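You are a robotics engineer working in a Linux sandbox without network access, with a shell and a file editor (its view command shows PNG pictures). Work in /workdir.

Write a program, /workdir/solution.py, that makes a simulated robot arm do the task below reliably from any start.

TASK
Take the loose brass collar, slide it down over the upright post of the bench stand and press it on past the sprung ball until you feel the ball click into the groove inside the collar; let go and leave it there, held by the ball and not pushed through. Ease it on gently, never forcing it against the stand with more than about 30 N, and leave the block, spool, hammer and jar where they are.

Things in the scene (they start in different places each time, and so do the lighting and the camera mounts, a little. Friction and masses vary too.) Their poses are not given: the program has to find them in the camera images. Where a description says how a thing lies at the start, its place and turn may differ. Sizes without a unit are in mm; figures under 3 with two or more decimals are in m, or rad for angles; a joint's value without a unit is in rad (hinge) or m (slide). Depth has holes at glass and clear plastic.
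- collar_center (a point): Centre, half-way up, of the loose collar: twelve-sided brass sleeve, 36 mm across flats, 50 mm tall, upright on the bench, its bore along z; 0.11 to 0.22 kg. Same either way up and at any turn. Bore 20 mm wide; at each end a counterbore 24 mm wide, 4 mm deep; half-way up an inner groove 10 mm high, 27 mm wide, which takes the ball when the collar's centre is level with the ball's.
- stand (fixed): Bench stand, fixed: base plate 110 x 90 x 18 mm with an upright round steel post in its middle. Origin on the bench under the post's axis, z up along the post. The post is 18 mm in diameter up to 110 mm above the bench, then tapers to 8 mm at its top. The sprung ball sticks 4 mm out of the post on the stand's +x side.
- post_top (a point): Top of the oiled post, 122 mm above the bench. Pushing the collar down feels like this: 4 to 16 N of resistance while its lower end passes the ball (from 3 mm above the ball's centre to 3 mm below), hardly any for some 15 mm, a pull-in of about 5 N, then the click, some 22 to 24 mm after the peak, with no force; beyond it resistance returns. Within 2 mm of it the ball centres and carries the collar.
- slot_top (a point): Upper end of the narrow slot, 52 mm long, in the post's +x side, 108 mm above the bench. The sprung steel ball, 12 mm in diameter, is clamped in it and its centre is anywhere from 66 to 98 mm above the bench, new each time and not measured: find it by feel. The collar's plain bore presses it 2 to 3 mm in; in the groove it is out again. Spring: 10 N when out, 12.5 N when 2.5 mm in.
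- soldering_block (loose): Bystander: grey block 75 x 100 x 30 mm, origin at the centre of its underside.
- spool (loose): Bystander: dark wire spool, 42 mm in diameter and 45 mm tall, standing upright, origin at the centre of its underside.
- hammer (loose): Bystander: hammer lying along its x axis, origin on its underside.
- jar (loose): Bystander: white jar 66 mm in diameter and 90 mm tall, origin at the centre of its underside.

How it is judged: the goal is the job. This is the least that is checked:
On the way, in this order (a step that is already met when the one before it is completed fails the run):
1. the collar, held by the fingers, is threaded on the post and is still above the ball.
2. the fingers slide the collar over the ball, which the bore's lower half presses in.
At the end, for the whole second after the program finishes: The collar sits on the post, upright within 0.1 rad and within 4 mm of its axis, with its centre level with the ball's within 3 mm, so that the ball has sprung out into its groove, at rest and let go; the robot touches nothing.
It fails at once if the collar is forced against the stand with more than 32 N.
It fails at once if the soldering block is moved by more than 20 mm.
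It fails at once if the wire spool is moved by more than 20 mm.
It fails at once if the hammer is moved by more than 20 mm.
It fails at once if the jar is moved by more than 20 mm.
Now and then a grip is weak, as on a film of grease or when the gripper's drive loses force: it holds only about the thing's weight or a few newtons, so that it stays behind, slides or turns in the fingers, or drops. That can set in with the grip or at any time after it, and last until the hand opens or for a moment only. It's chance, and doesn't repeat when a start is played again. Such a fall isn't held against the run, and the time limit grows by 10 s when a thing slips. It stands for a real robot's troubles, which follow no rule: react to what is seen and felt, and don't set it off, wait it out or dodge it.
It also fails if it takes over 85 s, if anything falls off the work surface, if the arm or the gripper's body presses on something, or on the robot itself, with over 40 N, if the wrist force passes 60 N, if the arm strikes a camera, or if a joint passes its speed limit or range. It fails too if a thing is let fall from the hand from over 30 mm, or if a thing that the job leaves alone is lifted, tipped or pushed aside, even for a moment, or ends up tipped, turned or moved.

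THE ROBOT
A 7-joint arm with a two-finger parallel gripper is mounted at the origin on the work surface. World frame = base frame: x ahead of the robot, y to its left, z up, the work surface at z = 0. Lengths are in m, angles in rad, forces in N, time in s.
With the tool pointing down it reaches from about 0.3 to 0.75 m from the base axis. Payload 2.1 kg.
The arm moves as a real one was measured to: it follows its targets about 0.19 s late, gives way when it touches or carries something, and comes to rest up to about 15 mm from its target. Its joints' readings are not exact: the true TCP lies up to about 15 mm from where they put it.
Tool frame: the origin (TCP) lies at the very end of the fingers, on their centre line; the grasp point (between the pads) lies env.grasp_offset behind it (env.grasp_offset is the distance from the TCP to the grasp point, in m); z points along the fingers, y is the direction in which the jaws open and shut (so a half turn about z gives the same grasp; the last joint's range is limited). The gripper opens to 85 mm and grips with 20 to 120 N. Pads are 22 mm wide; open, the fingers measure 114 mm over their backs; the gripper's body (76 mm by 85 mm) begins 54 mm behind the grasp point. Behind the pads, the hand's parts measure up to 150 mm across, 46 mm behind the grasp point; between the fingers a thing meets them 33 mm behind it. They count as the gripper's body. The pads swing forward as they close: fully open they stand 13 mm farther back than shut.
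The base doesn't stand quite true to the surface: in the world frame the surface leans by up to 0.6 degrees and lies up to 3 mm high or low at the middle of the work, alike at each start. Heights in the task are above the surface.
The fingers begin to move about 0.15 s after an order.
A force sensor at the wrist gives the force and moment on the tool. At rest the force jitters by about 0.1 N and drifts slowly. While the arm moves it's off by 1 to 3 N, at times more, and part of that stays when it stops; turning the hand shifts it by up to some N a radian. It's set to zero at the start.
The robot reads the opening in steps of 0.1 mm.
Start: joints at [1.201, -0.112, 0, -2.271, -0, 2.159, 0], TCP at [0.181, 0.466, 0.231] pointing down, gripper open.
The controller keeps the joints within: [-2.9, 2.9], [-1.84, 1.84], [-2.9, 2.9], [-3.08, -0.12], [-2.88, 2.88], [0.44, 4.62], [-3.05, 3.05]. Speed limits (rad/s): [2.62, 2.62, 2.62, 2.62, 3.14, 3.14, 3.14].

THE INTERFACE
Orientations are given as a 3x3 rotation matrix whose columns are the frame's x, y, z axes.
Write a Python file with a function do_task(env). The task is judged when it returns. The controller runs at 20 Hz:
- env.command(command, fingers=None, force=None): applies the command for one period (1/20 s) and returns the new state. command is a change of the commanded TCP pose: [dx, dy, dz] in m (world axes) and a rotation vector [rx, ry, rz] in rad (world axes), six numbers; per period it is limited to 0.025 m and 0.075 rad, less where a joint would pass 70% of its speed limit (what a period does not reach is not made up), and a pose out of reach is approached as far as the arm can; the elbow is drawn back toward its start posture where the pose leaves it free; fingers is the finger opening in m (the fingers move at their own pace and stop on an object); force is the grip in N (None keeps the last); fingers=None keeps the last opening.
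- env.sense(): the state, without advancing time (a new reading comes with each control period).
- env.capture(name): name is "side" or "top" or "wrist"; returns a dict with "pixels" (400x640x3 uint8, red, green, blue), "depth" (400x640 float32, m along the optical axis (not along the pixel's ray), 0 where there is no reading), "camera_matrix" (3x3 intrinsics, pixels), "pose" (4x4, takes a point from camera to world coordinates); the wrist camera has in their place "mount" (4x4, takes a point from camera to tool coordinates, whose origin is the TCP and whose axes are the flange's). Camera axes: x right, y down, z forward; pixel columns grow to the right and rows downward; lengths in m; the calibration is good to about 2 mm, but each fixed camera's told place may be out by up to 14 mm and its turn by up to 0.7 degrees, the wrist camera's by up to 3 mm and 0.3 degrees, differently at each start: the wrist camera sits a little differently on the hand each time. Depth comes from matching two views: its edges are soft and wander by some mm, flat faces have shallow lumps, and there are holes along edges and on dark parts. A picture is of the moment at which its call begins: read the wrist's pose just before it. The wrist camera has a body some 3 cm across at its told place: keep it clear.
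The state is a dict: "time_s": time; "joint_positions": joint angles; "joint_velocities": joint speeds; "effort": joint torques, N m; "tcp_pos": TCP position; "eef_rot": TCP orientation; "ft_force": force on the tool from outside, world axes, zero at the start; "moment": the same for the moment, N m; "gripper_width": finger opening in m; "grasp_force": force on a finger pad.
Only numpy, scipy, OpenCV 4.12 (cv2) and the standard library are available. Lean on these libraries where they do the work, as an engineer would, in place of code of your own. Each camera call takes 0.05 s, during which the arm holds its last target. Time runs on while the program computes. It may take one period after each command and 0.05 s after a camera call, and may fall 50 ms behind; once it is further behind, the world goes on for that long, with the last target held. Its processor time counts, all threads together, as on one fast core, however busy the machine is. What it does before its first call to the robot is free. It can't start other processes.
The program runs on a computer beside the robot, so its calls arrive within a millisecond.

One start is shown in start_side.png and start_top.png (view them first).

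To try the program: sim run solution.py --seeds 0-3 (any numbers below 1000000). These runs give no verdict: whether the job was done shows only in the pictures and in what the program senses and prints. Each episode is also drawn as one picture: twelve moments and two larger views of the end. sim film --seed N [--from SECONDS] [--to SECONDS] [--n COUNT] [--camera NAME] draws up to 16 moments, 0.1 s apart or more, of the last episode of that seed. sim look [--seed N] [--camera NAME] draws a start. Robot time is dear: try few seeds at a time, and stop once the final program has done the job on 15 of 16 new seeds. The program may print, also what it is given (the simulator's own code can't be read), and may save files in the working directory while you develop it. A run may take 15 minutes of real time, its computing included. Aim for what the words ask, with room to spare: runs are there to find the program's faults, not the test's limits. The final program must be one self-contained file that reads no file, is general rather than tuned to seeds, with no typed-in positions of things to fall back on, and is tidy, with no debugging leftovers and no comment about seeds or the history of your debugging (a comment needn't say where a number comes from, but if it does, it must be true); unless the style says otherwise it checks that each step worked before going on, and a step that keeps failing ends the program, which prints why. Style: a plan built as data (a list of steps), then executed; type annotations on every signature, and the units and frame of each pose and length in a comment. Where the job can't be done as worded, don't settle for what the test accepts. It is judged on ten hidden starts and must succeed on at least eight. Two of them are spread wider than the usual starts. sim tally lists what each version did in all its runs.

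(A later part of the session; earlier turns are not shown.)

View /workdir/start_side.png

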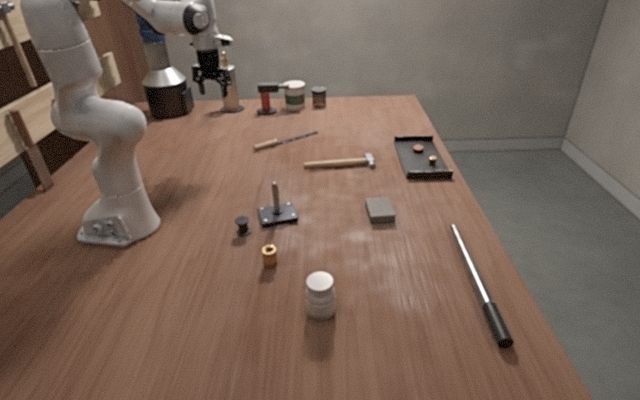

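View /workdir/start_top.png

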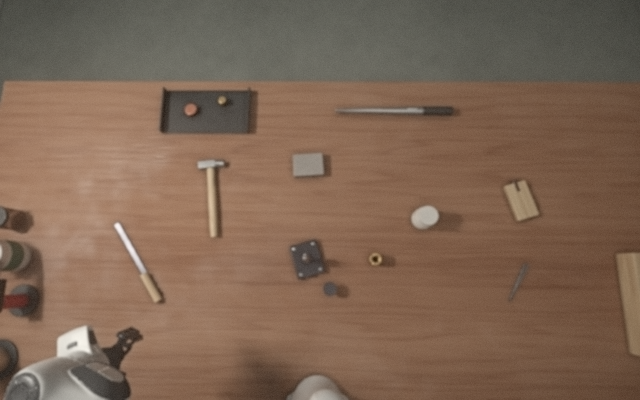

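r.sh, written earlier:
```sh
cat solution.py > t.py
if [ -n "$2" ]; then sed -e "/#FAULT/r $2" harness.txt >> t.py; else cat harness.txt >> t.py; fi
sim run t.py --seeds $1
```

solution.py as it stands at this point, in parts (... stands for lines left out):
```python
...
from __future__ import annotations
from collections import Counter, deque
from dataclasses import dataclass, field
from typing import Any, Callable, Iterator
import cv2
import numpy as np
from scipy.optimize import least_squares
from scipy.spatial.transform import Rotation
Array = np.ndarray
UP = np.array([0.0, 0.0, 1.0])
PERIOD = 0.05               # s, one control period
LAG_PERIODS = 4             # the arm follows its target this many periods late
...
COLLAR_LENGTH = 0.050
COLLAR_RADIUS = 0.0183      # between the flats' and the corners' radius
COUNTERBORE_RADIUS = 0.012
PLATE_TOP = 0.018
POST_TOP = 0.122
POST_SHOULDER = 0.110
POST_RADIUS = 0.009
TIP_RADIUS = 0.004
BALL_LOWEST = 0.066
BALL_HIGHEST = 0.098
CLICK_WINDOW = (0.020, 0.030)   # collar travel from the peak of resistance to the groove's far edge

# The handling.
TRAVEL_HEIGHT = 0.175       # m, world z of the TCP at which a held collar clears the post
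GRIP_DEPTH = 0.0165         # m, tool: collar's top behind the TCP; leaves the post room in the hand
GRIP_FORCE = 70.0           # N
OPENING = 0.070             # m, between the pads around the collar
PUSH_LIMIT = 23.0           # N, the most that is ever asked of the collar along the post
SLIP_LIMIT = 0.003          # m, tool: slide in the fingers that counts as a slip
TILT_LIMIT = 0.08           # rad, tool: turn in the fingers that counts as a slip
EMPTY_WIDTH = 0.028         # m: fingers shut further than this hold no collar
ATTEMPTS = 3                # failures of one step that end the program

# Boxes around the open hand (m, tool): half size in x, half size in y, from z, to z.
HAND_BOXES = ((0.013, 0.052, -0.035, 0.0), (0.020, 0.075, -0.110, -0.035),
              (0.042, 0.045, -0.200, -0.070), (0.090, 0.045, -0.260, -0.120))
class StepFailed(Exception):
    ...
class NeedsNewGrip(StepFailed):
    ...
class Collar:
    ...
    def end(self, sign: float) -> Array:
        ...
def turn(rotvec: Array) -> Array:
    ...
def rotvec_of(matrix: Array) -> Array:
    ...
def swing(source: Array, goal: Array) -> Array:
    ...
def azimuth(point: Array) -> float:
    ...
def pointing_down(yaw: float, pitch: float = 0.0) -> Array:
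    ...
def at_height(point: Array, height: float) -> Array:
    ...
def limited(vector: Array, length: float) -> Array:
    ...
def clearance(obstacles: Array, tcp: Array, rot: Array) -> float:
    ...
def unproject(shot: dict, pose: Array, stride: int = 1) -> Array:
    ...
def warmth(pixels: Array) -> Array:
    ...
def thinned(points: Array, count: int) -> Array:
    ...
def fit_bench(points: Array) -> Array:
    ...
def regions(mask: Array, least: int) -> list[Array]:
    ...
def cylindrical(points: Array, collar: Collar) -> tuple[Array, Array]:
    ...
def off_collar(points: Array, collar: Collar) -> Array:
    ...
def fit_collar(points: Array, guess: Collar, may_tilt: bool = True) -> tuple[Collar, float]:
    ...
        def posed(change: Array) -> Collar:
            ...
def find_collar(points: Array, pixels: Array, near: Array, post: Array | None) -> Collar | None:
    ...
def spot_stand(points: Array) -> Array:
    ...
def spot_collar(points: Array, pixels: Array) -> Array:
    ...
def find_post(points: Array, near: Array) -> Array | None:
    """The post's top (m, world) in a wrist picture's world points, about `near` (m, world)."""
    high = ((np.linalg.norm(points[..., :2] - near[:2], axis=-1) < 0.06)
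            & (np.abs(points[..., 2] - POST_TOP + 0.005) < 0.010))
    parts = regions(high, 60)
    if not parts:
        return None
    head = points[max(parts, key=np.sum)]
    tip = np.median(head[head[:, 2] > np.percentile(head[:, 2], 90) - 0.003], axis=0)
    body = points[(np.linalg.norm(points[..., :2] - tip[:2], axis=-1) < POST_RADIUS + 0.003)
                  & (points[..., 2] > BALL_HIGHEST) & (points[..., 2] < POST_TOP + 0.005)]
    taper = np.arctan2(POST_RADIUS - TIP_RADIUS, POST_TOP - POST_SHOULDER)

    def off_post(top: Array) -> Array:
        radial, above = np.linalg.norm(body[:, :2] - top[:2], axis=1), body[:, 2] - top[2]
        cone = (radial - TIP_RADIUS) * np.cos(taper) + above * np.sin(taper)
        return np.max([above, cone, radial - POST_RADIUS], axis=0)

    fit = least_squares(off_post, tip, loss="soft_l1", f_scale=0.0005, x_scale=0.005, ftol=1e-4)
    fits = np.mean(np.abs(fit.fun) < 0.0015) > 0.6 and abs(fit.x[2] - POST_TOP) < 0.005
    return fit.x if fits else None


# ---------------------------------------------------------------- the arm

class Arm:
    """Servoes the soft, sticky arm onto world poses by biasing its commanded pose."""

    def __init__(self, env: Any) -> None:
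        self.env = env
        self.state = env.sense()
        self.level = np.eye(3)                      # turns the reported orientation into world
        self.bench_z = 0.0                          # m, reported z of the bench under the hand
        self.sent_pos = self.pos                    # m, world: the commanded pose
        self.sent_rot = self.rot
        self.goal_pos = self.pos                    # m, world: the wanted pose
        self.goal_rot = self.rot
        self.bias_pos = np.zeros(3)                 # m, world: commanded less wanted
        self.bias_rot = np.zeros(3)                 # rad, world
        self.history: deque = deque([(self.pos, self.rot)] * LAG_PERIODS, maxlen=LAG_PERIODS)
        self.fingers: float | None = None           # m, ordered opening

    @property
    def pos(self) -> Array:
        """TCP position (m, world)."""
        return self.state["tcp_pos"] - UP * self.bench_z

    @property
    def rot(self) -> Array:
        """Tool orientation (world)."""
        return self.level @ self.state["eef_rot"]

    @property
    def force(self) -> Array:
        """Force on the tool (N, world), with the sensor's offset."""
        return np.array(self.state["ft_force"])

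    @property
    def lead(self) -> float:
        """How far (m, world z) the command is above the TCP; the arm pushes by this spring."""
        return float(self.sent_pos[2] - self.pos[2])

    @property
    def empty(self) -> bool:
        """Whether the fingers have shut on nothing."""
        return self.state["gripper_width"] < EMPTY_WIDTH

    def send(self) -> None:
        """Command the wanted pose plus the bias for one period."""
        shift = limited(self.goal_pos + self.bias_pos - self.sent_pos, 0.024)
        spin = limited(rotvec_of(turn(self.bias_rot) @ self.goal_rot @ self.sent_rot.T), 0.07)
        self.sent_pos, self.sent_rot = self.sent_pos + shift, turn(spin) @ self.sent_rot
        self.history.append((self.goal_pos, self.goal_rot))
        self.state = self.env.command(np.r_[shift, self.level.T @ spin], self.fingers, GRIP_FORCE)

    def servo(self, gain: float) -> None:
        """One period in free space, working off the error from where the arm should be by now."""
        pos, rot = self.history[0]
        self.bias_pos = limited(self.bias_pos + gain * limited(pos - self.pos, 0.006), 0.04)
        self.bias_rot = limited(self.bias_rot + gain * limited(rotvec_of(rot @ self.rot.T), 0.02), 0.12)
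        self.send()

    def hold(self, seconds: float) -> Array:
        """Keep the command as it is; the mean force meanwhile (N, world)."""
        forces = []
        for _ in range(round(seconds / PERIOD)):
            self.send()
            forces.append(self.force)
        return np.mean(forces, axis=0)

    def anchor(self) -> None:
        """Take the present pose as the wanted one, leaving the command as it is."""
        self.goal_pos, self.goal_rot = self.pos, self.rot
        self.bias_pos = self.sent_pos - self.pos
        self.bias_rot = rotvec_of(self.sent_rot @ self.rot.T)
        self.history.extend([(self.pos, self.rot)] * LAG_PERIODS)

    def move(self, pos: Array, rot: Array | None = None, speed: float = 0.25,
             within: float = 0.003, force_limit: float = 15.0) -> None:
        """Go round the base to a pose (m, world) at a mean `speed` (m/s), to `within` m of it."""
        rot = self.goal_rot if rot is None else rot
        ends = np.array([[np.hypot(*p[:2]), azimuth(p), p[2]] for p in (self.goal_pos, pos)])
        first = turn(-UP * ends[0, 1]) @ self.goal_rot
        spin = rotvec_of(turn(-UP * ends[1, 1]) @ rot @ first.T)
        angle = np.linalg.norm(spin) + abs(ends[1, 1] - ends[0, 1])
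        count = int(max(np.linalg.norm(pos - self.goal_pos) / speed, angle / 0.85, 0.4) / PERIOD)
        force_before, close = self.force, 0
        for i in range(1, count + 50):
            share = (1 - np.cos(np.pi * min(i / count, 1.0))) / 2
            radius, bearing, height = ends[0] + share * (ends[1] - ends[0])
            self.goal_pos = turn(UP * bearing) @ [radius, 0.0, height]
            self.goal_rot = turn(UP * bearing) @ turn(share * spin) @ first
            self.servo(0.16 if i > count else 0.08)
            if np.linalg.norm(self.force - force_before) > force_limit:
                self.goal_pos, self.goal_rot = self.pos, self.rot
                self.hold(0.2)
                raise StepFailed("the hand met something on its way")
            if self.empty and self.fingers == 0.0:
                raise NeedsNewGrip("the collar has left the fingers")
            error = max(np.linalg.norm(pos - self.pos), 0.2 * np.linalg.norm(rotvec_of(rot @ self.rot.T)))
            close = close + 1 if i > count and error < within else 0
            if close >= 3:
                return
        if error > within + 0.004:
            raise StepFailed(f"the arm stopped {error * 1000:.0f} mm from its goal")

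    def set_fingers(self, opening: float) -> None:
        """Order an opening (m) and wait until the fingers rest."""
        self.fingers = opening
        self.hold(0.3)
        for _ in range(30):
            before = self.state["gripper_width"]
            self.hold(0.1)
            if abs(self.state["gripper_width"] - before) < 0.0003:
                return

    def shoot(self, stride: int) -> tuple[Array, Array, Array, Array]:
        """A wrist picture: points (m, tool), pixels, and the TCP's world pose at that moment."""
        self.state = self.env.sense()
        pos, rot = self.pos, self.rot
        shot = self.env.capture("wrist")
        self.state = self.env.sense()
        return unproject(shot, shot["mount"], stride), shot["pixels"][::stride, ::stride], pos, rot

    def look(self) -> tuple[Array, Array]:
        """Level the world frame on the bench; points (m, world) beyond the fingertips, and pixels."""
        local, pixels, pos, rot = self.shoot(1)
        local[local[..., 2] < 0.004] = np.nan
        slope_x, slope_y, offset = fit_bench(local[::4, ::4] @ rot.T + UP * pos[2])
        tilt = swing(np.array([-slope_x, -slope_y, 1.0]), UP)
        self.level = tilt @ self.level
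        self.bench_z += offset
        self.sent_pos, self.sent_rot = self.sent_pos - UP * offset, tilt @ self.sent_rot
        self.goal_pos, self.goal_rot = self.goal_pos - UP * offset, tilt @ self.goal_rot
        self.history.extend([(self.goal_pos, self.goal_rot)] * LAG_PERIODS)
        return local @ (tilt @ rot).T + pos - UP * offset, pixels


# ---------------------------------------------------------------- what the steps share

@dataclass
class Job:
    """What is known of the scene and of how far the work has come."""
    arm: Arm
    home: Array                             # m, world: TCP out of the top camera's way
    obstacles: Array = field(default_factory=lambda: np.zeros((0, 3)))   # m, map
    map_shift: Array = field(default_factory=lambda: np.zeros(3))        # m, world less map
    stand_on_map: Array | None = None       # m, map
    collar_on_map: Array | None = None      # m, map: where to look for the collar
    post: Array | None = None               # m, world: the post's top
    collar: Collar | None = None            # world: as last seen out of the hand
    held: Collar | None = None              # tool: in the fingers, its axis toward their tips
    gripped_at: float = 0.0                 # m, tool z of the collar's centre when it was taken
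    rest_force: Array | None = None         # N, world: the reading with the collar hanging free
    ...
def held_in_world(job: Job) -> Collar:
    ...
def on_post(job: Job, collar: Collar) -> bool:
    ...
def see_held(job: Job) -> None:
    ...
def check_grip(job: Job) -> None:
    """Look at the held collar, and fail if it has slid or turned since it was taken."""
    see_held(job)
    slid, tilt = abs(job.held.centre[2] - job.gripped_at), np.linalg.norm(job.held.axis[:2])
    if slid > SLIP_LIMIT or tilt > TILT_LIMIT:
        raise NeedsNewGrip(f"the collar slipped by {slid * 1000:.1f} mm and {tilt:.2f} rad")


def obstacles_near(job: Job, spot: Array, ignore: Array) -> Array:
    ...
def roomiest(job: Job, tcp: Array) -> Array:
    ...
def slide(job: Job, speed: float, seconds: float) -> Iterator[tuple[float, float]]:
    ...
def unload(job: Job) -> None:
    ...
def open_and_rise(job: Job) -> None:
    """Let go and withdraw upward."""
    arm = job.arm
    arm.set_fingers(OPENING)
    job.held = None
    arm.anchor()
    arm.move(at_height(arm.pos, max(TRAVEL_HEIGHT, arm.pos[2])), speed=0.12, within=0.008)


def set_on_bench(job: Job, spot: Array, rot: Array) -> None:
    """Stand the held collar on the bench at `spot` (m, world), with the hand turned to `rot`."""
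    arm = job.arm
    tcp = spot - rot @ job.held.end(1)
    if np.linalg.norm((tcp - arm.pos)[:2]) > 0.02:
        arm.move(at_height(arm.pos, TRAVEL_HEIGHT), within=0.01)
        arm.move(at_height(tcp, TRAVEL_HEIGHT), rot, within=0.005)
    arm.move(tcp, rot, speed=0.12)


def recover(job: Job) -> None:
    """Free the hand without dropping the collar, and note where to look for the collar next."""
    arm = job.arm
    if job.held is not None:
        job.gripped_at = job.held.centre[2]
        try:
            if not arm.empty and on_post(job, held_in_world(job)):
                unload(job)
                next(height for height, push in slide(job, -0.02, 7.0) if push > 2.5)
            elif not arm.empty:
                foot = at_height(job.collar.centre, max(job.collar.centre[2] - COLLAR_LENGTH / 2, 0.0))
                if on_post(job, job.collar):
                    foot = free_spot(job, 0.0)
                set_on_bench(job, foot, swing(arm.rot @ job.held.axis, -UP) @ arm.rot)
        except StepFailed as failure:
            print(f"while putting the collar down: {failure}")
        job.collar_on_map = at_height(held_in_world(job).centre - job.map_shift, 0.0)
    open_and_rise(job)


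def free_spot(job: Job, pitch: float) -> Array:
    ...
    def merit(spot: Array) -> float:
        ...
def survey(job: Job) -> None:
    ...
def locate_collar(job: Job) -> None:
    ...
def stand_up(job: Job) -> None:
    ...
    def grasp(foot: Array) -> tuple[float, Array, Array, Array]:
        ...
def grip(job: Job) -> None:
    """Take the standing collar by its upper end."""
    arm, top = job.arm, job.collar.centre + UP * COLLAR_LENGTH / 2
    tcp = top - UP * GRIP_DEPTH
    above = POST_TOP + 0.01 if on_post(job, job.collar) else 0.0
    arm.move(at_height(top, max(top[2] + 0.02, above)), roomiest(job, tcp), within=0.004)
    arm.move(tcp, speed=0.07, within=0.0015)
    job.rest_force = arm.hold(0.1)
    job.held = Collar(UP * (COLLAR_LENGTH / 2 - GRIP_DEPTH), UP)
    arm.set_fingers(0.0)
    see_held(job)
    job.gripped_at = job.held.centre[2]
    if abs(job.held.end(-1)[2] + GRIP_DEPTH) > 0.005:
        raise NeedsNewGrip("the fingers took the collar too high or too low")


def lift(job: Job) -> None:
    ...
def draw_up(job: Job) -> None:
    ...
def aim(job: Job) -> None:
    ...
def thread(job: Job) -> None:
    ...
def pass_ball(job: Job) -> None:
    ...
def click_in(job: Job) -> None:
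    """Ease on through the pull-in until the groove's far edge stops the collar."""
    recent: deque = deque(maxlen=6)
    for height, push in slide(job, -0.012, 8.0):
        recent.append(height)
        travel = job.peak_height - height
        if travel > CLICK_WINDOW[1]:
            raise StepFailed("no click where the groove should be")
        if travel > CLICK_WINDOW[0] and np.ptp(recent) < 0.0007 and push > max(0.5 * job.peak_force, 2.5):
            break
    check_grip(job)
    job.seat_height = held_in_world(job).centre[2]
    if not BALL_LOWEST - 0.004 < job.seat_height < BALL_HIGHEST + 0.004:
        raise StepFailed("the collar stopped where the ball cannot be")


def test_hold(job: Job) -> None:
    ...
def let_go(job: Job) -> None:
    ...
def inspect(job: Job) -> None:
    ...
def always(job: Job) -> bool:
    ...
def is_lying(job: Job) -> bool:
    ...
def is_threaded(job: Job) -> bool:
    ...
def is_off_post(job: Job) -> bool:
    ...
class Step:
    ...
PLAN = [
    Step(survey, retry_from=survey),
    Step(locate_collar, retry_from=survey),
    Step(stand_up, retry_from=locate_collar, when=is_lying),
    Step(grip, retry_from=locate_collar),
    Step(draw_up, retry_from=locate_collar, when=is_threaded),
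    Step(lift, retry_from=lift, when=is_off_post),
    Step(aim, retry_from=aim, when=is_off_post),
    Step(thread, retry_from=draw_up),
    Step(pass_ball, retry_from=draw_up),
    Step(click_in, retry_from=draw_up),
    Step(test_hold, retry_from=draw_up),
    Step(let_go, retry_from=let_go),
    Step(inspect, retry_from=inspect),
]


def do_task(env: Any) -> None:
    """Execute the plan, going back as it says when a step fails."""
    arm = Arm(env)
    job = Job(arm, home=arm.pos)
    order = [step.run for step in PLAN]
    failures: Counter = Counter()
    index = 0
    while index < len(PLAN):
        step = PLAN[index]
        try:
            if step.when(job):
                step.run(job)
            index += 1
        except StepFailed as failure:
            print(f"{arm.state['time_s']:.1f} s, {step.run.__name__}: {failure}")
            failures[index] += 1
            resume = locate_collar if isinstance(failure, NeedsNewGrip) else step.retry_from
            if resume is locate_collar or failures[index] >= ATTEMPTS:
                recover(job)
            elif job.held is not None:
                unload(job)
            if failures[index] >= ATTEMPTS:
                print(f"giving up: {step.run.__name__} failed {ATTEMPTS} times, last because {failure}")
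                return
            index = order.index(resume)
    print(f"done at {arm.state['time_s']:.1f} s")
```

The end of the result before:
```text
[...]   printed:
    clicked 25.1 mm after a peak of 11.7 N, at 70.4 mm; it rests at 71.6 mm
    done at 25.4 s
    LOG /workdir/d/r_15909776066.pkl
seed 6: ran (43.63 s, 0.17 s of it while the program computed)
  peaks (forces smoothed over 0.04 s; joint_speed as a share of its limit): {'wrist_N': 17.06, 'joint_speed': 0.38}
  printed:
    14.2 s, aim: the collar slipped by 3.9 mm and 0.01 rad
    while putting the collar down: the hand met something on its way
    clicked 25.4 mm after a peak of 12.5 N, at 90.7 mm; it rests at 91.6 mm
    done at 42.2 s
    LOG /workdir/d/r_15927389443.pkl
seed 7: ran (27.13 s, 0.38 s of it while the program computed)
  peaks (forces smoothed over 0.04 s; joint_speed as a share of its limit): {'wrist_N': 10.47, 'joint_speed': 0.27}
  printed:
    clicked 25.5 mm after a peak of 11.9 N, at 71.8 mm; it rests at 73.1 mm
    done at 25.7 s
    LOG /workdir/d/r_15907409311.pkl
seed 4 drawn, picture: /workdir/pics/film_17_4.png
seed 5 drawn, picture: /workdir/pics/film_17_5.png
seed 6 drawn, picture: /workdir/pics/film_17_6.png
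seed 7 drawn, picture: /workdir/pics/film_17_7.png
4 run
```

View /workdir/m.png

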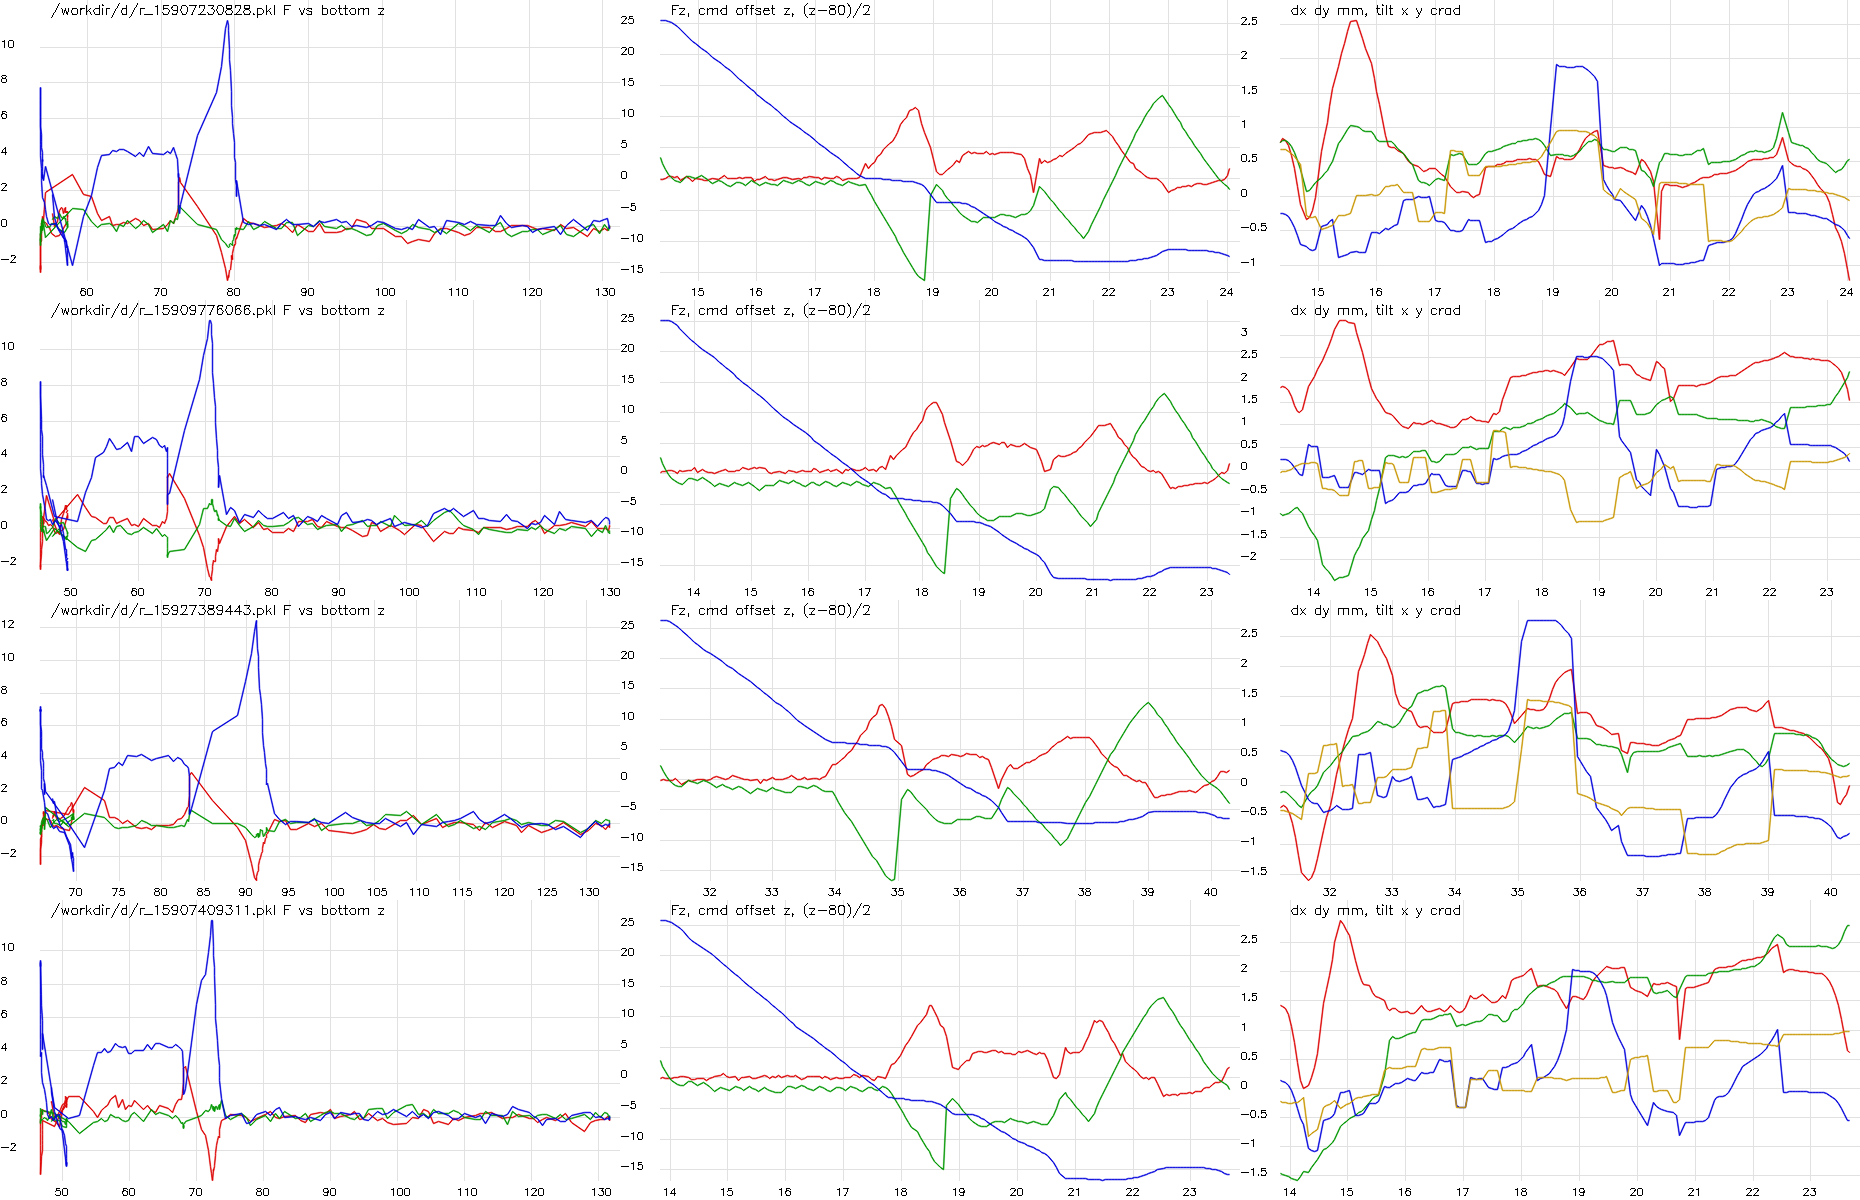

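```bash
cd /workdir; cat > dump.py <<'E'
import pickle,sys,numpy as np
np.set_printoptions(precision=1,suppress=True,linewidth=220)
log,caps=pickle.load(open(sys.argv[1],'rb'));a,b,k=float(sys.argv[2]),float(sys.argv[3]),int(sys.argv[4])
for s in [s for s in log if a<=s['time_s']<=b][::k]:
    n=s['names'];n=n[:n.index('do_task')]
    print('%.2f'%s['time_s'],'/'.join(x for x in n[::-1] if x not in('send','servo')),(s['tcp_pos']-[0,0,s['bz']])*1e3,'goal',s['goal']*1e3,'F',s['ft_force'],'w %.1f g %.1f'%(s['gripper_width']*1e3,s['grasp_force']),None if s['held'] is None else (s['held'][0]*1e3,s['held'][1][:2]*100))
E
python3 dump.py d/r_15927389443.pkl 6 21 3 | sed 's/array//g'; sim film --seed 6 --from 12 --to 20 --camera wrist --n 12
```

```text
6.00 grip/move [ 558.3 -162.8   32.3] goal [ 558.7 -165.    33.3] F [ 0.3 -0.7 -0.1] w 70.0 g 0.0 None
6.15 grip/move [ 558.9 -163.1   32.4] goal [ 558.7 -165.    33.3] F [ 0.2 -0.6  0.2] w 70.0 g 0.0 None
6.30 grip/move [ 558.9 -163.7   32.4] goal [ 558.7 -165.    33.3] F [ 0.3 -0.7  0.2] w 70.0 g 0.0 None
6.45 grip/move [ 558.8 -164.5   32.5] goal [ 558.7 -165.    33.3] F [ 0.  -1.1 -0. ] w 70.0 g 0.0 None
6.60 grip/hold [ 559.  -165.    32.7] goal [ 558.7 -165.    33.3] F [ 0.2 -1.  -0.1] w 70.0 g 0.0 None
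6.75 grip/set_fingers/hold [ 559.2 -165.1   32.8] goal [ 558.7 -165.    33.3] F [ 0.4 -0.7 -0.1] w 70.0 g 0.0 (([0. , 0. , 8.5]), ([0., 0.]))
6.90 grip/set_fingers/hold [ 559.3 -165.2   32.7] goal [ 558.7 -165.    33.3] F [ 0.2 -0.9 -0.1] w 49.5 g 0.0 (([0. , 0. , 8.5]), ([0., 0.]))
7.05 grip/set_fingers/hold [ 560.4 -165.5   34.1] goal [ 558.7 -165.    33.3] F [ 0.3 -0.6  0.3] w 33.7 g 70.7 (([0. , 0. , 8.5]), ([0., 0.]))
7.20 grip/set_fingers/hold [ 560.4 -165.4   33.7] goal [ 558.7 -165.    33.3] F [ 0.3 -1.1 -1.1] w 33.7 g 70.7 (([0. , 0. , 8.5]), ([0., 0.]))
7.40 lift/move [ 560.1 -165.4   33.2] goal [ 558.7 -165.    38. ] F [ 0.5 -1.  -0.2] w 33.7 g 70.8 (([ 0.1, -2.2,  8.8]), ([-1.2, -0.2]))
7.55 lift/move [ 560.4 -165.5   33.4] goal [ 558.7 -165.    46.1] F [ 0.1 -1.1 -1.3] w 33.7 g 70.8 (([ 0.1, -2.2,  8.8]), ([-1.2, -0.2]))
7.70 lift/move [ 562.2 -166.1   35.7] goal [ 558.7 -165.    48.3] F [ 0.6 -0.5 -0.9] w 33.7 g 70.7 (([ 0.1, -2.2,  8.8]), ([-1.2, -0.2]))
7.85 lift/move [ 564.5 -166.6   40.3] goal [ 558.7 -165.    48.3] F [ 0.4 -0.8 -0.7] w 33.7 g 70.7 (([ 0.1, -2.2,  8.8]), ([-1.2, -0.2]))
8.00 lift/move [ 564.2 -166.4   43.8] goal [ 558.7 -165.    48.3] F [ 0.6 -1.1 -1.3] w 33.7 g 70.7 (([ 0.1, -2.2,  8.8]), ([-1.2, -0.2]))
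8.20 lift/move [ 561.8 -165.8   46.7] goal [ 558.7 -165.    51.4] F [ 0.3 -1.2 -1.1] w 33.7 g 70.7 (([ 0.3, -2.2,  8.7]), ([-0.3, -0.2]))
8.35 lift/move [ 560.5 -165.4   49.7] goal [ 558.7 -165.    92.1] F [ 0.1 -1.3 -2.2] w 33.7 g 70.7 (([ 0.3, -2.2,  8.7]), ([-0.3, -0.2]))
8.50 lift/move [ 560.5 -165.1   71.4] goal [ 558.7 -165.   148.9] F [-0.4 -0.4 -4.1] w 33.7 g 70.7 (([ 0.3, -2.2,  8.7]), ([-0.3, -0.2]))
8.65 lift/move [ 564.6 -165.2  124.7] goal [ 558.7 -165.   175. ] F [ 1.5 -1.5  0.3] w 33.7 g 70.7 (([ 0.3, -2.2,  8.7]), ([-0.3, -0.2]))
8.80 lift/move [ 565.7 -165.2  177.1] goal [ 558.7 -165.   175. ] F [ 1.2 -1.2  1.4] w 33.7 g 70.7 (([ 0.3, -2.2,  8.7]), ([-0.3, -0.2]))
8.95 lift/move [ 562.9 -165.2  194.5] goal [ 558.7 -165.   175. ] F [-0.2 -0.4  0.7] w 33.7 g 70.7 (([ 0.3, -2.2,  8.7]), ([-0.3, -0.2]))
9.10 lift/move [ 558.5 -164.5  189.1] goal [ 558.7 -165.   175. ] F [ 0.2 -0.8 -1.3] w 33.7 g 70.7 (([ 0.3, -2.2,  8.7]), ([-0.3, -0.2]))
9.25 lift/move [ 555.3 -163.5  182.6] goal [ 558.7 -165.   175. ] F [ 0.1 -1.5 -1.3] w 33.7 g 70.7 (([ 0.3, -2.2,  8.7]), ([-0.3, -0.2]))
9.45 aim/move [ 554.3 -163.2  178.6] goal [ 560.3 -160.1  175. ] F [ 0.4 -1.1 -1.4] w 33.7 g 70.7 (([ 0.3, -2.2,  8.7]), ([ 0.1, -0.1]))
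9.60 aim/move [ 554.8 -160.5  177.7] goal [ 568.1 -135.3  175. ] F [ 0.  -2.1 -0.9] w 33.7 g 70.7 (([ 0.3, -2.2,  8.7]), ([ 0.1, -0.1]))
9.75 aim/move [ 559.2 -143.7  177.2] goal [578.8 -92.2 175. ] F [-0.3 -3.5 -1.1] w 33.7 g 70.7 (([ 0.3, -2.2,  8.7]), ([ 0.1, -0.1]))
9.90 aim/move [ 567.9 -105.4  176.3] goal [587.6 -36.7 175. ] F [ 0.1 -0.4 -0.7] w 33.7 g 70.7 (([ 0.3, -2.2,  8.7]), ([ 0.1, -0.1]))
10.05 aim/move [578.4 -48.7 175.8] goal [591.1  22.6 175. ] F [ 0.4 -1.5 -0.3] w 33.7 g 70.7 (([ 0.3, -2.2,  8.7]), ([ 0.1, -0.1]))
10.20 aim/move [584.9  14.7 175.6] goal [589.1  76.2 175. ] F [ 1.2 -1.3 -1.4] w 33.7 g 70.7 (([ 0.3, -2.2,  8.7]), ([ 0.1, -0.1]))
10.35 aim/move [585.2  73.  175.1] goal [584.5 115.5 175. ] F [ 0.2  1.4 -2.5] w 33.7 g 70.7 (([ 0.3, -2.2,  8.7]), ([ 0.1, -0.1]))
10.50 aim/move [581.8 117.2 174.7] goal [581.3 134.6 175. ] F [ 0.   2.3 -1. ] w 33.7 g 70.7 (([ 0.3, -2.2,  8.7]), ([ 0.1, -0.1]))
10.65 aim/move [579.2 140.9 174.4] goal [581.1 135.9 175. ] F [-0.  -0.3 -1.1] w 33.7 g 70.7 (([ 0.3, -2.2,  8.7]), ([ 0.1, -0.1]))
10.80 aim/move [580.  144.4 174.4] goal [581.1 135.9 175. ] F [ 0.2 -0.3 -1.5] w 33.7 g 70.7 (([ 0.3, -2.2,  8.7]), ([ 0.1, -0.1]))
10.95 aim/move [581.9 139.7 174.4] goal [581.1 135.9 175. ] F [-0.3 -0.8 -1. ] w 33.7 g 70.7 (([ 0.3, -2.2,  8.7]), ([ 0.1, -0.1]))
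11.20 aim/move [583.4 132.7 174.8] goal [579.9 135.7 174.9] F [ 1.1 -0.8 -1.2] w 33.7 g 70.7 (([ 0.3, -2.3,  8.8]), ([-0.6, -0.5]))
11.35 aim/move [583.4 132.1 174.8] goal [565.6 133.2 170.4] F [ 0.8 -0.5 -0.7] w 33.7 g 70.7 (([ 0.3, -2.3,  8.8]), ([-0.6, -0.5]))
11.50 aim/move [577.5 131.9 170.3] goal [551.2 130.7 165.9] F [ 1.3 -0.4 -0.4] w 33.7 g 70.7 (([ 0.3, -2.3,  8.8]), ([-0.6, -0.5]))
11.65 aim/move [564.7 130.1 162.8] goal [550.  130.4 165.6] F [ 0.5 -1.2 -1.6] w 33.7 g 70.7 (([ 0.3, -2.3,  8.8]), ([-0.6, -0.5]))
11.80 aim/move [555.6 128.2 160.8] goal [550.  130.4 165.6] F [ 0.4 -0.7 -1.1] w 33.7 g 70.7 (([ 0.3, -2.3,  8.8]), ([-0.6, -0.5]))
11.95 aim/move [551.8 127.  163. ] goal [550.  130.4 165.6] F [ 0.3 -1.1 -1.3] w 33.7 g 70.7 (([ 0.3, -2.3,  8.8]), ([-0.6, -0.5]))
12.10 aim/move [549.5 127.4 165.6] goal [550.  130.4 165.6] F [ 0.  -0.8 -1. ] w 33.7 g 70.7 (([ 0.3, -2.3,  8.8]), ([-0.6, -0.5]))
12.25 aim/move [548.3 128.8 167.2] goal [550.  130.4 165.6] F [ 0.4 -1.1 -1.1] w 33.7 g 70.7 (([ 0.3, -2.3,  8.8]), ([-0.6, -0.5]))
12.40 aim/move [548.  130.  167.3] goal [550.  130.4 165.6] F [ 0.1 -0.6 -0.5] w 33.7 g 70.7 (([ 0.3, -2.3,  8.8]), ([-0.6, -0.5]))
12.55 aim/move [548.1 130.3 166.8] goal [550.  130.4 165.6] F [ 0.6 -0.7 -0.8] w 33.7 g 70.7 (([ 0.3, -2.3,  8.8]), ([-0.6, -0.5]))
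12.70 aim/move [548.2 130.1 166.7] goal [550.  130.4 165.6] F [ 0.3 -0.8 -1.1] w 33.7 g 70.7 (([ 0.3, -2.3,  8.8]), ([-0.6, -0.5]))
12.85 aim/move [548.2 129.8 166.7] goal [550.  130.4 165.6] F [ 0.4 -0.9 -1.2] w 33.7 g 70.7 (([ 0.3, -2.3,  8.8]), ([-0.6, -0.5]))
13.00 aim/move [548.2 129.9 166.7] goal [550.  130.4 165.6] F [ 0.5 -0.7 -1.1] w 33.7 g 70.7 (([ 0.3, -2.3,  8.8]), ([-0.6, -0.5]))
13.15 aim/move [548.2 129.9 166.6] goal [550.  130.4 165.6] F [ 0.6 -0.6 -1.4] w 33.7 g 70.7 (([ 0.3, -2.3,  8.8]), ([-0.6, -0.5]))
13.30 aim/move [548.2 130.  166.6] goal [550.  130.4 165.6] F [ 0.6 -0.7 -1.4] w 33.7 g 70.7 (([ 0.3, -2.3,  8.8]), ([-0.6, -0.5]))
13.45 aim/move [548.2 129.9 166.6] goal [550.  130.4 165.6] F [ 0.6 -0.8 -1.4] w 33.7 g 70.7 (([ 0.3, -2.3,  8.8]), ([-0.6, -0.5]))
13.60 aim/move [548.1 129.9 166.4] goal [550.  130.4 165.6] F [ 0.5 -0.7 -1.2] w 33.7 g 70.7 (([ 0.3, -2.3,  8.8]), ([-0.6, -0.5]))
13.75 aim/move [548.  129.9 165.8] goal [550.  130.4 165.6] F [ 0.7 -0.8 -1. ] w 34.4 g 35.6 (([ 0.3, -2.3,  8.8]), ([-0.6, -0.5]))
13.90 aim/move [548.  129.9 165.1] goal [550.  130.4 165.6] F [ 0.3 -0.8 -1. ] w 33.3 g 71.6 (([ 0.3, -2.3,  8.8]), ([-0.6, -0.5]))
14.05 aim/hold [549.  130.2 164.9] goal [550.  130.4 165.6] F [ 0.4 -0.7 -1.3] w 33.3 g 71.6 (([ 0.3, -2.3,  8.8]), ([-0.6, -0.5]))
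14.20 aim/hold [550.  130.5 165. ] goal [550.  130.4 165.6] F [ 0.5 -0.4 -0.9] w 33.3 g 71.6 (([ 0.3, -2.3,  8.8]), ([-0.6, -0.5]))
14.40 recover/set_on_bench/move [550.5 130.6 165. ] goal [550.1 130.5 168.5] F [ 0.2 -0.5 -1.3] w 33.3 g 71.6 (([ 0.5, -2.2, 12.7]), ([-0.6,  0. ]))
14.55 recover/set_on_bench/move [551.5 130.9 166. ] goal [550.2 130.5 173.6] F [ 0.2 -0.6 -1.3] w 33.3 g 71.6 (([ 0.5, -2.2, 12.7]), ([-0.6,  0. ]))
14.70 recover/set_on_bench/move [554.4 131.6 168.8] goal [550.2 130.5 175. ] F [ 1. -1. -1.] w 33.3 g 71.6 (([ 0.5, -2.2, 12.7]), ([-0.6,  0. ]))
14.85 recover/set_on_bench/move [556.6 132.2 171. ] goal [550.6 129.3 175. ] F [ 0.1 -0.5 -1. ] w 33.3 g 71.6 (([ 0.5, -2.2, 12.7]), ([-0.6,  0. ]))
15.00 recover/set_on_bench/move [557.  131.2 171.6] goal [555.6 111.4 175. ] F [-0.2  0.  -0.9] w 33.3 g 71.6 (([ 0.5, -2.2, 12.7]), ([-0.6,  0. ]))
15.15 recover/set_on_bench/move [558.9 120.2 172. ] goal [564.1  74.  175. ] F [ 0.6  2.2 -1.2] w 33.3 g 71.6 (([ 0.5, -2.2, 12.7]), ([-0.6,  0. ]))
15.30 recover/set_on_bench/move [564.9  89.1 173.3] goal [571.6  22.2 175. ] F [-0.1  0.6 -1.2] w 33.3 g 71.6 (([ 0.5, -2.2, 12.7]), ([-0.6,  0. ]))
15.45 recover/set_on_bench/move [571.9  36.4 175.7] goal [574.3 -36.3 175. ] F [-0.8  0.5 -2.2] w 33.3 g 71.6 (([ 0.5, -2.2, 12.7]), ([-0.6,  0. ]))
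15.60 recover/set_on_bench/move [574.6 -26.8 178.1] goal [571.3 -92.2 175. ] F [ 1.9 -0.2 -2.5] w 33.3 g 71.6 (([ 0.5, -2.2, 12.7]), ([-0.6,  0. ]))
15.75 recover/set_on_bench/move [571.4 -87.8 178.8] goal [ 565.  -136.3  175. ] F [ 1.3 -2.4 -0.8] w 33.3 g 71.6 (([ 0.5, -2.2, 12.7]), ([-0.6,  0. ]))
15.90 recover/set_on_bench/move [ 564.4 -136.8  178. ] goal [ 559.8 -162.1  175. ] F [ 0.6 -1.4 -3.1] w 33.3 g 71.6 (([ 0.5, -2.2, 12.7]), ([-0.6,  0. ]))
16.05 recover/set_on_bench/move [ 558.  -167.3  176.7] goal [ 558.6 -167.2  175. ] F [-0.5 -1.9 -0.5] w 33.3 g 71.6 (([ 0.5, -2.2, 12.7]), ([-0.6,  0. ]))
16.20 recover/set_on_bench/move [ 555.9 -176.   175.7] goal [ 558.6 -167.2  175. ] F [ 0.2 -1.9 -1. ] w 33.3 g 71.6 (([ 0.5, -2.2, 12.7]), ([-0.6,  0. ]))
16.35 recover/set_on_bench/move [ 556.9 -172.3  175.2] goal [ 558.6 -167.2  175. ] F [ 0.1 -0.5 -1.2] w 33.3 g 71.6 (([ 0.5, -2.2, 12.7]), ([-0.6,  0. ]))
16.50 recover/set_on_bench/move [ 558.4 -167.4  175.1] goal [ 558.6 -167.2  175. ] F [ 0.4 -0.1 -1.3] w 33.3 g 71.6 (([ 0.5, -2.2, 12.7]), ([-0.6,  0. ]))
16.65 recover/set_on_bench/move [ 559.2 -164.5  175. ] goal [ 558.6 -167.2  168.8] F [ 1. -1. -1.] w 33.3 g 71.6 (([ 0.5, -2.2, 12.7]), ([-0.6,  0. ]))
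16.80 recover/set_on_bench/move [ 558.8 -163.8  172.8] goal [ 558.6 -167.2  151.3] F [ 0.3 -0.5 -0.4] w 33.3 g 71.6 (([ 0.5, -2.2, 12.7]), ([-0.6,  0. ]))
16.95 recover/set_on_bench/move [ 558.1 -164.6  162. ] goal [ 558.6 -167.2  125.7] F [ 0.4 -1.   1. ] w 33.3 g 71.6 (([ 0.5, -2.2, 12.7]), ([-0.6,  0. ]))
17.10 recover/set_on_bench/move [ 558.6 -165.6  138.4] goal [ 558.6 -167.2   96.6] F [-0.5 -1.   1.4] w 33.3 g 71.6 (([ 0.5, -2.2, 12.7]), ([-0.6,  0. ]))
17.25 recover/set_on_bench/move [ 558.1 -165.7  106.5] goal [ 558.6 -167.2   69.2] F [ 0.1 -0.2 -0.8] w 33.3 g 71.6 (([ 0.5, -2.2, 12.7]), ([-0.6,  0. ]))
17.40 recover/set_on_bench/move [ 557.3 -165.4   74.6] goal [ 558.6 -167.2   48.6] F [-0.   1.5 -2. ] w 33.3 g 71.6 (([ 0.5, -2.2, 12.7]), ([-0.6,  0. ]))
17.55 recover/set_on_bench/move [ 557.  -165.4   49. ] goal [ 558.6 -167.2   38.4] F [ 1.4 -0.4 -2.6] w 33.3 g 71.6 (([ 0.5, -2.2, 12.7]), ([-0.6,  0. ]))
17.70 recover/set_on_bench/move/hold [ 558.4 -165.5   37.8] goal [ 556.9 -165.6   37.4] F [ 1.2 -0.2 -0.3] w 33.3 g 71.7 (([ 0.5, -2.2, 12.7]), ([-0.6,  0. ]))
17.85 recover/set_on_bench/move/hold [ 558.9 -165.4   37.4] goal [ 556.9 -165.6   37.4] F [ 0.4 -0.5  2.2] w 33.3 g 72.0 (([ 0.5, -2.2, 12.7]), ([-0.6,  0. ]))
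18.00 recover/open_and_rise/set_fingers/hold [ 558.9 -165.4   37.4] goal [ 556.9 -165.6   37.4] F [ 0.2 -0.7  2.8] w 33.3 g 72.0 (([ 0.5, -2.2, 12.7]), ([-0.6,  0. ]))
18.15 recover/open_and_rise/set_fingers/hold [ 558.5 -165.    36.4] goal [ 556.9 -165.6   37.4] F [ 0.4 -0.7 -0.1] w 53.9 g 0.0 (([ 0.5, -2.2, 12.7]), ([-0.6,  0. ]))
18.30 recover/open_and_rise/set_fingers/hold [ 558.5 -164.6   36.1] goal [ 556.9 -165.6   37.4] F [ 0.4 -0.5  0.5] w 69.9 g 0.0 (([ 0.5, -2.2, 12.7]), ([-0.6,  0. ]))
18.45 recover/open_and_rise/set_fingers/hold [ 558.6 -164.4   36.1] goal [ 556.9 -165.6   37.4] F [ 0.3 -0.6  0.4] w 70.0 g 0.0 (([ 0.5, -2.2, 12.7]), ([-0.6,  0. ]))
18.60 recover/open_and_rise/move [ 558.6 -164.2   36. ] goal [ 558.6 -164.4   41.8] F [ 0.5 -0.4  0.1] w 70.0 g 0.0 None
18.75 recover/open_and_rise/move [ 559.  -164.2   36.4] goal [ 558.6 -164.4   58.1] F [ 0.4 -0.4 -0.3] w 70.0 g 0.0 None
18.90 recover/open_and_rise/move [ 562.7 -165.    43.4] goal [ 558.6 -164.4   82.3] F [-0.2 -0.7 -1. ] w 70.0 g 0.0 None
19.05 recover/open_and_rise/move [ 565.4 -164.8   63.6] goal [ 558.6 -164.4  110.3] F [-0.   1.3 -1. ] w 70.0 g 0.0 None
19.20 recover/open_and_rise/move [ 567.  -164.1   94.4] goal [ 558.6 -164.4  137.5] F [-1.1 -0.4 -0.2] w 70.0 g 0.0 None
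19.35 recover/open_and_rise/move [ 566.8 -163.7  127.3] goal [ 558.6 -164.4  159.4] F [ 0.9 -0.8  0.1] w 70.0 g 0.0 None
19.50 recover/open_and_rise/move [ 565.4 -163.4  154.5] goal [ 558.6 -164.4  172.4] F [0.4 0.4 0.7] w 70.0 g 0.0 None
19.65 recover/open_and_rise/move [ 563.7 -163.1  171.9] goal [ 558.6 -164.4  175. ] F [0.5 0.1 1.3] w 70.0 g 0.0 None
19.80 locate_collar/move [ 561.8 -163.2  177.8] goal [ 558.6 -164.3  175. ] F [ 0.8 -0.4  0.4] w 70.0 g 0.0 None
19.95 locate_collar/move [ 560.1 -163.7  177.5] goal [ 558.7 -164.1  175. ] F [ 0.7 -0.1 -0.3] w 70.0 g 0.0 None
20.10 locate_collar/move [ 559.7 -164.3  177.4] goal [ 558.8 -163.6  175. ] F [ 0.5 -0.7  0.2] w 70.0 g 0.0 None
20.25 locate_collar/move [ 559.4 -165.3  177.4] goal [ 558.9 -163.2  175. ] F [ 0.4 -0.8  0.2] w 70.0 g 0.0 None
20.40 locate_collar/move [ 559.4 -165.1  177.4] goal [ 558.9 -163.1  175. ] F [ 0.1 -0.3  0.3] w 70.0 g 0.0 None
20.55 locate_collar/move [ 559.3 -163.9  177. ] goal [ 558.9 -163.1  175. ] F [ 0.3 -1.   0.8] w 70.0 g 0.0 None
20.75 grip/move [ 558.2 -163.2  175.6] goal [ 559.  -163.2  170.8] F [ 0.2 -0.8  0.3] w 70.0 g 0.0 None
20.90 grip/move [ 556.  -162.6  172.8] goal [ 559.1 -163.6  122.3] F [ 0.2 -0.6  2.1] w 70.0 g 0.0 None
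picture: /workdir/pics/part_0_6.png
```

```bash
cd /workdir; python3 - <<'E'
s=open('solution.py').read()
def rep(a,b):
    global s
    assert s.count(a)==1,a
    s=s.replace(a,b)
rep('''        count = int(max(np.linalg.norm(pos - self.goal_pos) / speed, angle / 0.85, 0.4) / PERIOD)
''','''        distance = np.linalg.norm(pos - self.goal_pos)
        count = int(max(distance / speed, np.pi * np.sqrt(distance / (2 * ACCELERATION)),
                        angle / 0.85, 0.4) / PERIOD)
''')
rep('''GRIP_FORCE = 70.0 ''','''LEAST_GRIP_DEPTH = 0.010    # m, tool: a collar that has slid out further is taken anew
GRIP_FORCE = 70.0 ''')
rep('''GRIP_DEPTH = 0.0165 ''','''ACCELERATION = 0.35         # m/s^2, gentle enough for the arm not to overshoot
GRIP_DEPTH = 0.0165 ''')
rep("slide in the fingers that counts as a slip","slide into the hand that counts as a slip")
rep('''    """Look at the held collar, and fail if it has slid or turned since it was taken."""
    see_held(job)
    slid, tilt = abs(job.held.centre[2] - job.gripped_at), np.linalg.norm(job.held.axis[:2])
    if slid > SLIP_LIMIT or tilt > TILT_LIMIT:
        raise NeedsNewGrip(f"the collar slipped by {slid * 1000:.1f} mm and {tilt:.2f} rad")
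''','''    """Look at the held collar, and fail if it has turned, slid into the hand or nearly out of it."""
    see_held(job)
    depth, tilt = -job.held.end(-1)[2], np.linalg.norm(job.held.axis[:2])
    if not LEAST_GRIP_DEPTH < depth < job.grip_depth + SLIP_LIMIT or tilt > TILT_LIMIT:
        raise NeedsNewGrip(f"the collar slipped: it is {depth * 1000:.1f} mm deep in the fingers "
                           f"and turned by {tilt:.2f} rad")
    job.grip_depth = min(job.grip_depth, depth)
''')
rep("    gripped_at: float = 0.0                 # m, tool z of the collar's centre when it was taken\n",
    "    grip_depth: float = 0.0                 # m, tool: the least seen in this grip, as GRIP_DEPTH\n")
rep('''        job.gripped_at = job.held.centre[2]
        try:''','''        job.grip_depth = -job.held.end(-1)[2]
        try:''')
rep('''    job.gripped_at = job.held.centre[2]
    if abs(job.held.end(-1)[2] + GRIP_DEPTH) > 0.005:''','''    job.grip_depth = -job.held.end(-1)[2]
    if abs(job.grip_depth - GRIP_DEPTH) > 0.005:''')
rep('''    arm.move(tcp, rot, speed=0.12)
''','''    if arm.pos[2] > tcp[2] + 0.025:
        arm.move(tcp + UP * 0.015, rot, within=0.005)
    arm.move(tcp, rot, speed=0.015)
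''')
rep("speed=0.12, within=0.008)","speed=0.08, within=0.008)")
rep('''    others = obstacles_near(job, here, here) if not on_post(job, job.collar) \\
        else job.obstacles + job.map_shift
''','''    others = thinned(job.obstacles, 1500) + job.map_shift
''')
rep('''push > max(0.5 * job.peak_force, 2.5):
            break
    check_grip(job)
''','''push > max(0.3 * job.peak_force, 2.5):
            break
    job.arm.goal_pos = job.arm.goal_pos + UP * 0.005
    job.arm.send()
    check_grip(job)
''')
rep('''            if resume is locate_collar or failures[index] >= ATTEMPTS:
                recover(job)
            elif job.held is not None:
                unload(job)
''','''            if resume is locate_collar or failures[index] >= ATTEMPTS:
                recover(job)
            elif job.held is not None:
                unload(job)
''')
rep('''def do_task(env: Any) -> None:
    """Execute the plan, going back as it says when a step fails."""
    arm = Arm(env)
    job = Job(arm, home=arm.pos)
    order = [step.run for step in PLAN]
''','''def execute(plan: list[Step], job: Job) -> None:
    """Run the steps, going back as the plan says when one fails; raises if one keeps failing."""
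    order = [step.run for step in plan]
''')
rep('''len(PLAN):
        step = PLAN[index]''','''len(plan):
        step = plan[index]''')
rep('''print(f"{arm.state['time_s']:.1f} s, {step''','''print(f"{job.arm.state['time_s']:.1f} s, {step''')
rep('''                print(f"giving up: {step.run.__name__} failed {ATTEMPTS} times, last because {failure}")
                return
            index = order.index(resume)
    print(f"done at {arm.state['time_s']:.1f} s")
''','''                raise StepFailed(f"{step.run.__name__} failed {ATTEMPTS} times: {failure}") from failure
            index = order.index(resume)


def do_task(env: Any) -> None:
    """Do the job, or print why it could not be done."""
    arm = Arm(env)
    try:
        execute(PLAN, Job(arm, home=arm.pos))
        print(f"done at {arm.state['time_s']:.1f} s")
    except StepFailed as failure:
        print(f"giving up: {failure}")
''')
open('solution.py','w').write(s)
E
mk(){ cat > $1 <<E
def _fault(s,f,F,names,job):
    m=s.mem
    if 'over' in m: return f,F
    if 'n' not in m and ($2): m['n']=0
    if 'n' in m:
        m['n']+=1
        if f>0.05 or m['n']>$4: m['over']=1;return f,F
        return $3,F
    return f,F
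E
}
mk fA "'aim' in names and (m.__setitem__('k',m.get('k',0)+1) or m['k']>12)" 0.045 8
mk fB "'thread' in names and job.arm.pos[2]<0.150" 0.045 8
mk fC "'pass_ball' in names and job.arm.force[2]-job.rest_force[2]>4" 0.0372 999
bash r.sh 8-9 fA | tee oA.txt;  bash r.sh 10-11 fB | tee oB.txt; bash r.sh 12 fC | tee oC.txt
```

```text
seed 8: ran (55.56 s, 0.16 s of it while the program computed)
  peaks (forces smoothed over 0.04 s; joint_speed as a share of its limit): {'wrist_N': 6.38, 'joint_speed': 0.71}
  printed:
    11.9 s, aim: the collar has left the fingers
    14.4 s, locate_collar: the wrist camera does not see the collar
    25.8 s, stand_up: the arm stopped 21 mm from its goal
    30.0 s, locate_collar: the arm stopped 42 mm from its goal
    33.3 s, survey: the arm stopped 19 mm from its goal
    36.5 s, survey: the arm stopped 17 mm from its goal
    51.0 s, locate_collar: the arm stopped 17 mm from its goal
    giving up: locate_collar failed 3 times: the arm stopped 17 mm from its goal
    LOG /workdir/d/r_16053061768.pkl
seed 9: stopped at 58.18 s: the program stopped with an error, or used up its computing time (58.18 s, 0.12 s of it while the program computed)
  peaks (forces smoothed over 0.04 s; joint_speed as a share of its limit): {'wrist_N': 7.39, 'joint_speed': 0.7}
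  printed:
    Traceback (most recent call last):
      File "/workdir/t.py", line 901, in do_task
        n='/workdir/d/r_%d.pkl'%(_tm.time_ns()//1000%10**11);print('LOG',n);_pk.dump((e.log,e.caps),open(n,'wb'))
                                                                            ~~~~~~~~^^^^^^^^^^^^^^^^^^^^^^^^^^^^^
    OSError: [Errno 27] File too large
    11.2 s, aim: the collar has left the fingers
    clicked 23.4 mm after a peak of 9.7 N, at 66.4 mm; it rests at 66.6 mm
    done at 58.2 s
    LOG /workdir/d/r_16088759613.pkl
seed 8 drawn, picture: /workdir/pics/film_19_8.png
seed 9 drawn, picture: /workdir/pics/film_19_9.png
2 run
seed 10: stopped at 64.01 s: the program stopped with an error, or used up its computing time (64.01 s, 0.46 s of it while the program computed)
  peaks (forces smoothed over 0.04 s; joint_speed as a share of its limit): {'wrist_N': 9.32, 'joint_speed': 0.19}
  printed:
    Traceback (most recent call last):
      File "/workdir/t.py", line 901, in do_task
        n='/workdir/d/r_%d.pkl'%(_tm.time_ns()//1000%10**11);print('LOG',n);_pk.dump((e.log,e.caps),open(n,'wb'))
                                                                            ~~~~~~~~^^^^^^^^^^^^^^^^^^^^^^^^^^^^^
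    OSError: [Errno 27] File too large
    18.1 s, thread: the collar slipped: it is -19.8 mm deep in the fingers and turned by 0.06 rad
    while putting the collar down: the collar has left the fingers
    31.0 s, thread: the collar slipped: it is 15.5 mm deep in the fingers and turned by 0.08 rad
    42.6 s, draw_up: the collar slipped: it is 15.4 mm deep in the fingers and turned by 0.08 rad
    while putting the collar down: the collar slipped: it is 15.5 mm deep in the fingers and turned by 0.09 rad
    clicked 24.1 mm after a peak of 11.0 N, at 74.2 mm; it rests at 74.8 mm
    done at 64.0 s
    LOG /workdir/d/r_16175952797.pkl
seed 11: ran (53.39 s, 0.49 s of it while the program computed)
  peaks (forces smoothed over 0.04 s; joint_speed as a share of its limit): {'wrist_N': 6.99, 'joint_speed': 0.37}
  printed:
    19.0 s, thread: the collar slipped: it is -12.2 mm deep in the fingers and turned by 0.11 rad
    while putting the collar down: the collar has left the fingers
    28.6 s, draw_up: the collar slipped: it is 15.9 mm deep in the fingers and turned by 0.09 rad
    while putting the collar down: the collar slipped: it is 15.9 mm deep in the fingers and turned by 0.11 rad
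    37.8 s, draw_up: the collar slipped: it is 15.6 mm deep in the fingers and turned by 0.11 rad
    while putting the collar down: the collar slipped: it is 15.5 mm deep in the fingers and turned by 0.12 rad
    48.5 s, draw_up: the collar slipped: it is 15.2 mm deep in the fingers and turned by 0.09 rad
    while putting the collar down: the collar slipped: it is 15.2 mm deep in the fingers and turned by 0.11 rad
    giving up: draw_up failed 3 times: the collar slipped: it is 15.2 mm deep in the fingers and turned by 0.09 rad
    LOG /workdir/d/r_16159266998.pkl
seed 10 drawn, picture: /workdir/pics/film_21_10.png
seed 11 drawn, picture: /workdir/pics/film_21_11.png
2 run
seed 12: ran (53.48 s, 0.43 s of it while the program computed)
  peaks (forces smoothed over 0.04 s; joint_speed as a share of its limit): {'wrist_N': 5.4, 'joint_speed': 0.21}
  printed:
    21.5 s, pass_ball: the collar slipped: it is 15.3 mm deep in the fingers and turned by 0.13 rad
    while putting the collar down: the collar slipped: it is 18.1 mm deep in the fingers and turned by 0.12 rad
    31.3 s, draw_up: the collar slipped: it is 12.7 mm deep in the fingers and turned by 0.14 rad
    while putting the collar down: the collar slipped: it is 7.8 mm deep in the fingers and turned by 0.14 rad
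    40.2 s, draw_up: the collar slipped: it is 17.8 mm deep in the fingers and turned by 0.14 rad
    while putting the collar down: the collar slipped: it is 17.8 mm deep in the fingers and turned by 0.14 rad
    48.7 s, draw_up: the collar slipped: it is 14.8 mm deep in the fingers and turned by 0.13 rad
    while putting the collar down: the collar slipped: it is 14.9 mm deep in the fingers and turned by 0.13 rad
    giving up: draw_up failed 3 times: the collar slipped: it is 14.8 mm deep in the fingers and turned by 0.13 rad
    LOG /workdir/d/r_16259938223.pkl
seed 12 drawn, picture: /workdir/pics/film_22_12.png
1 run
```

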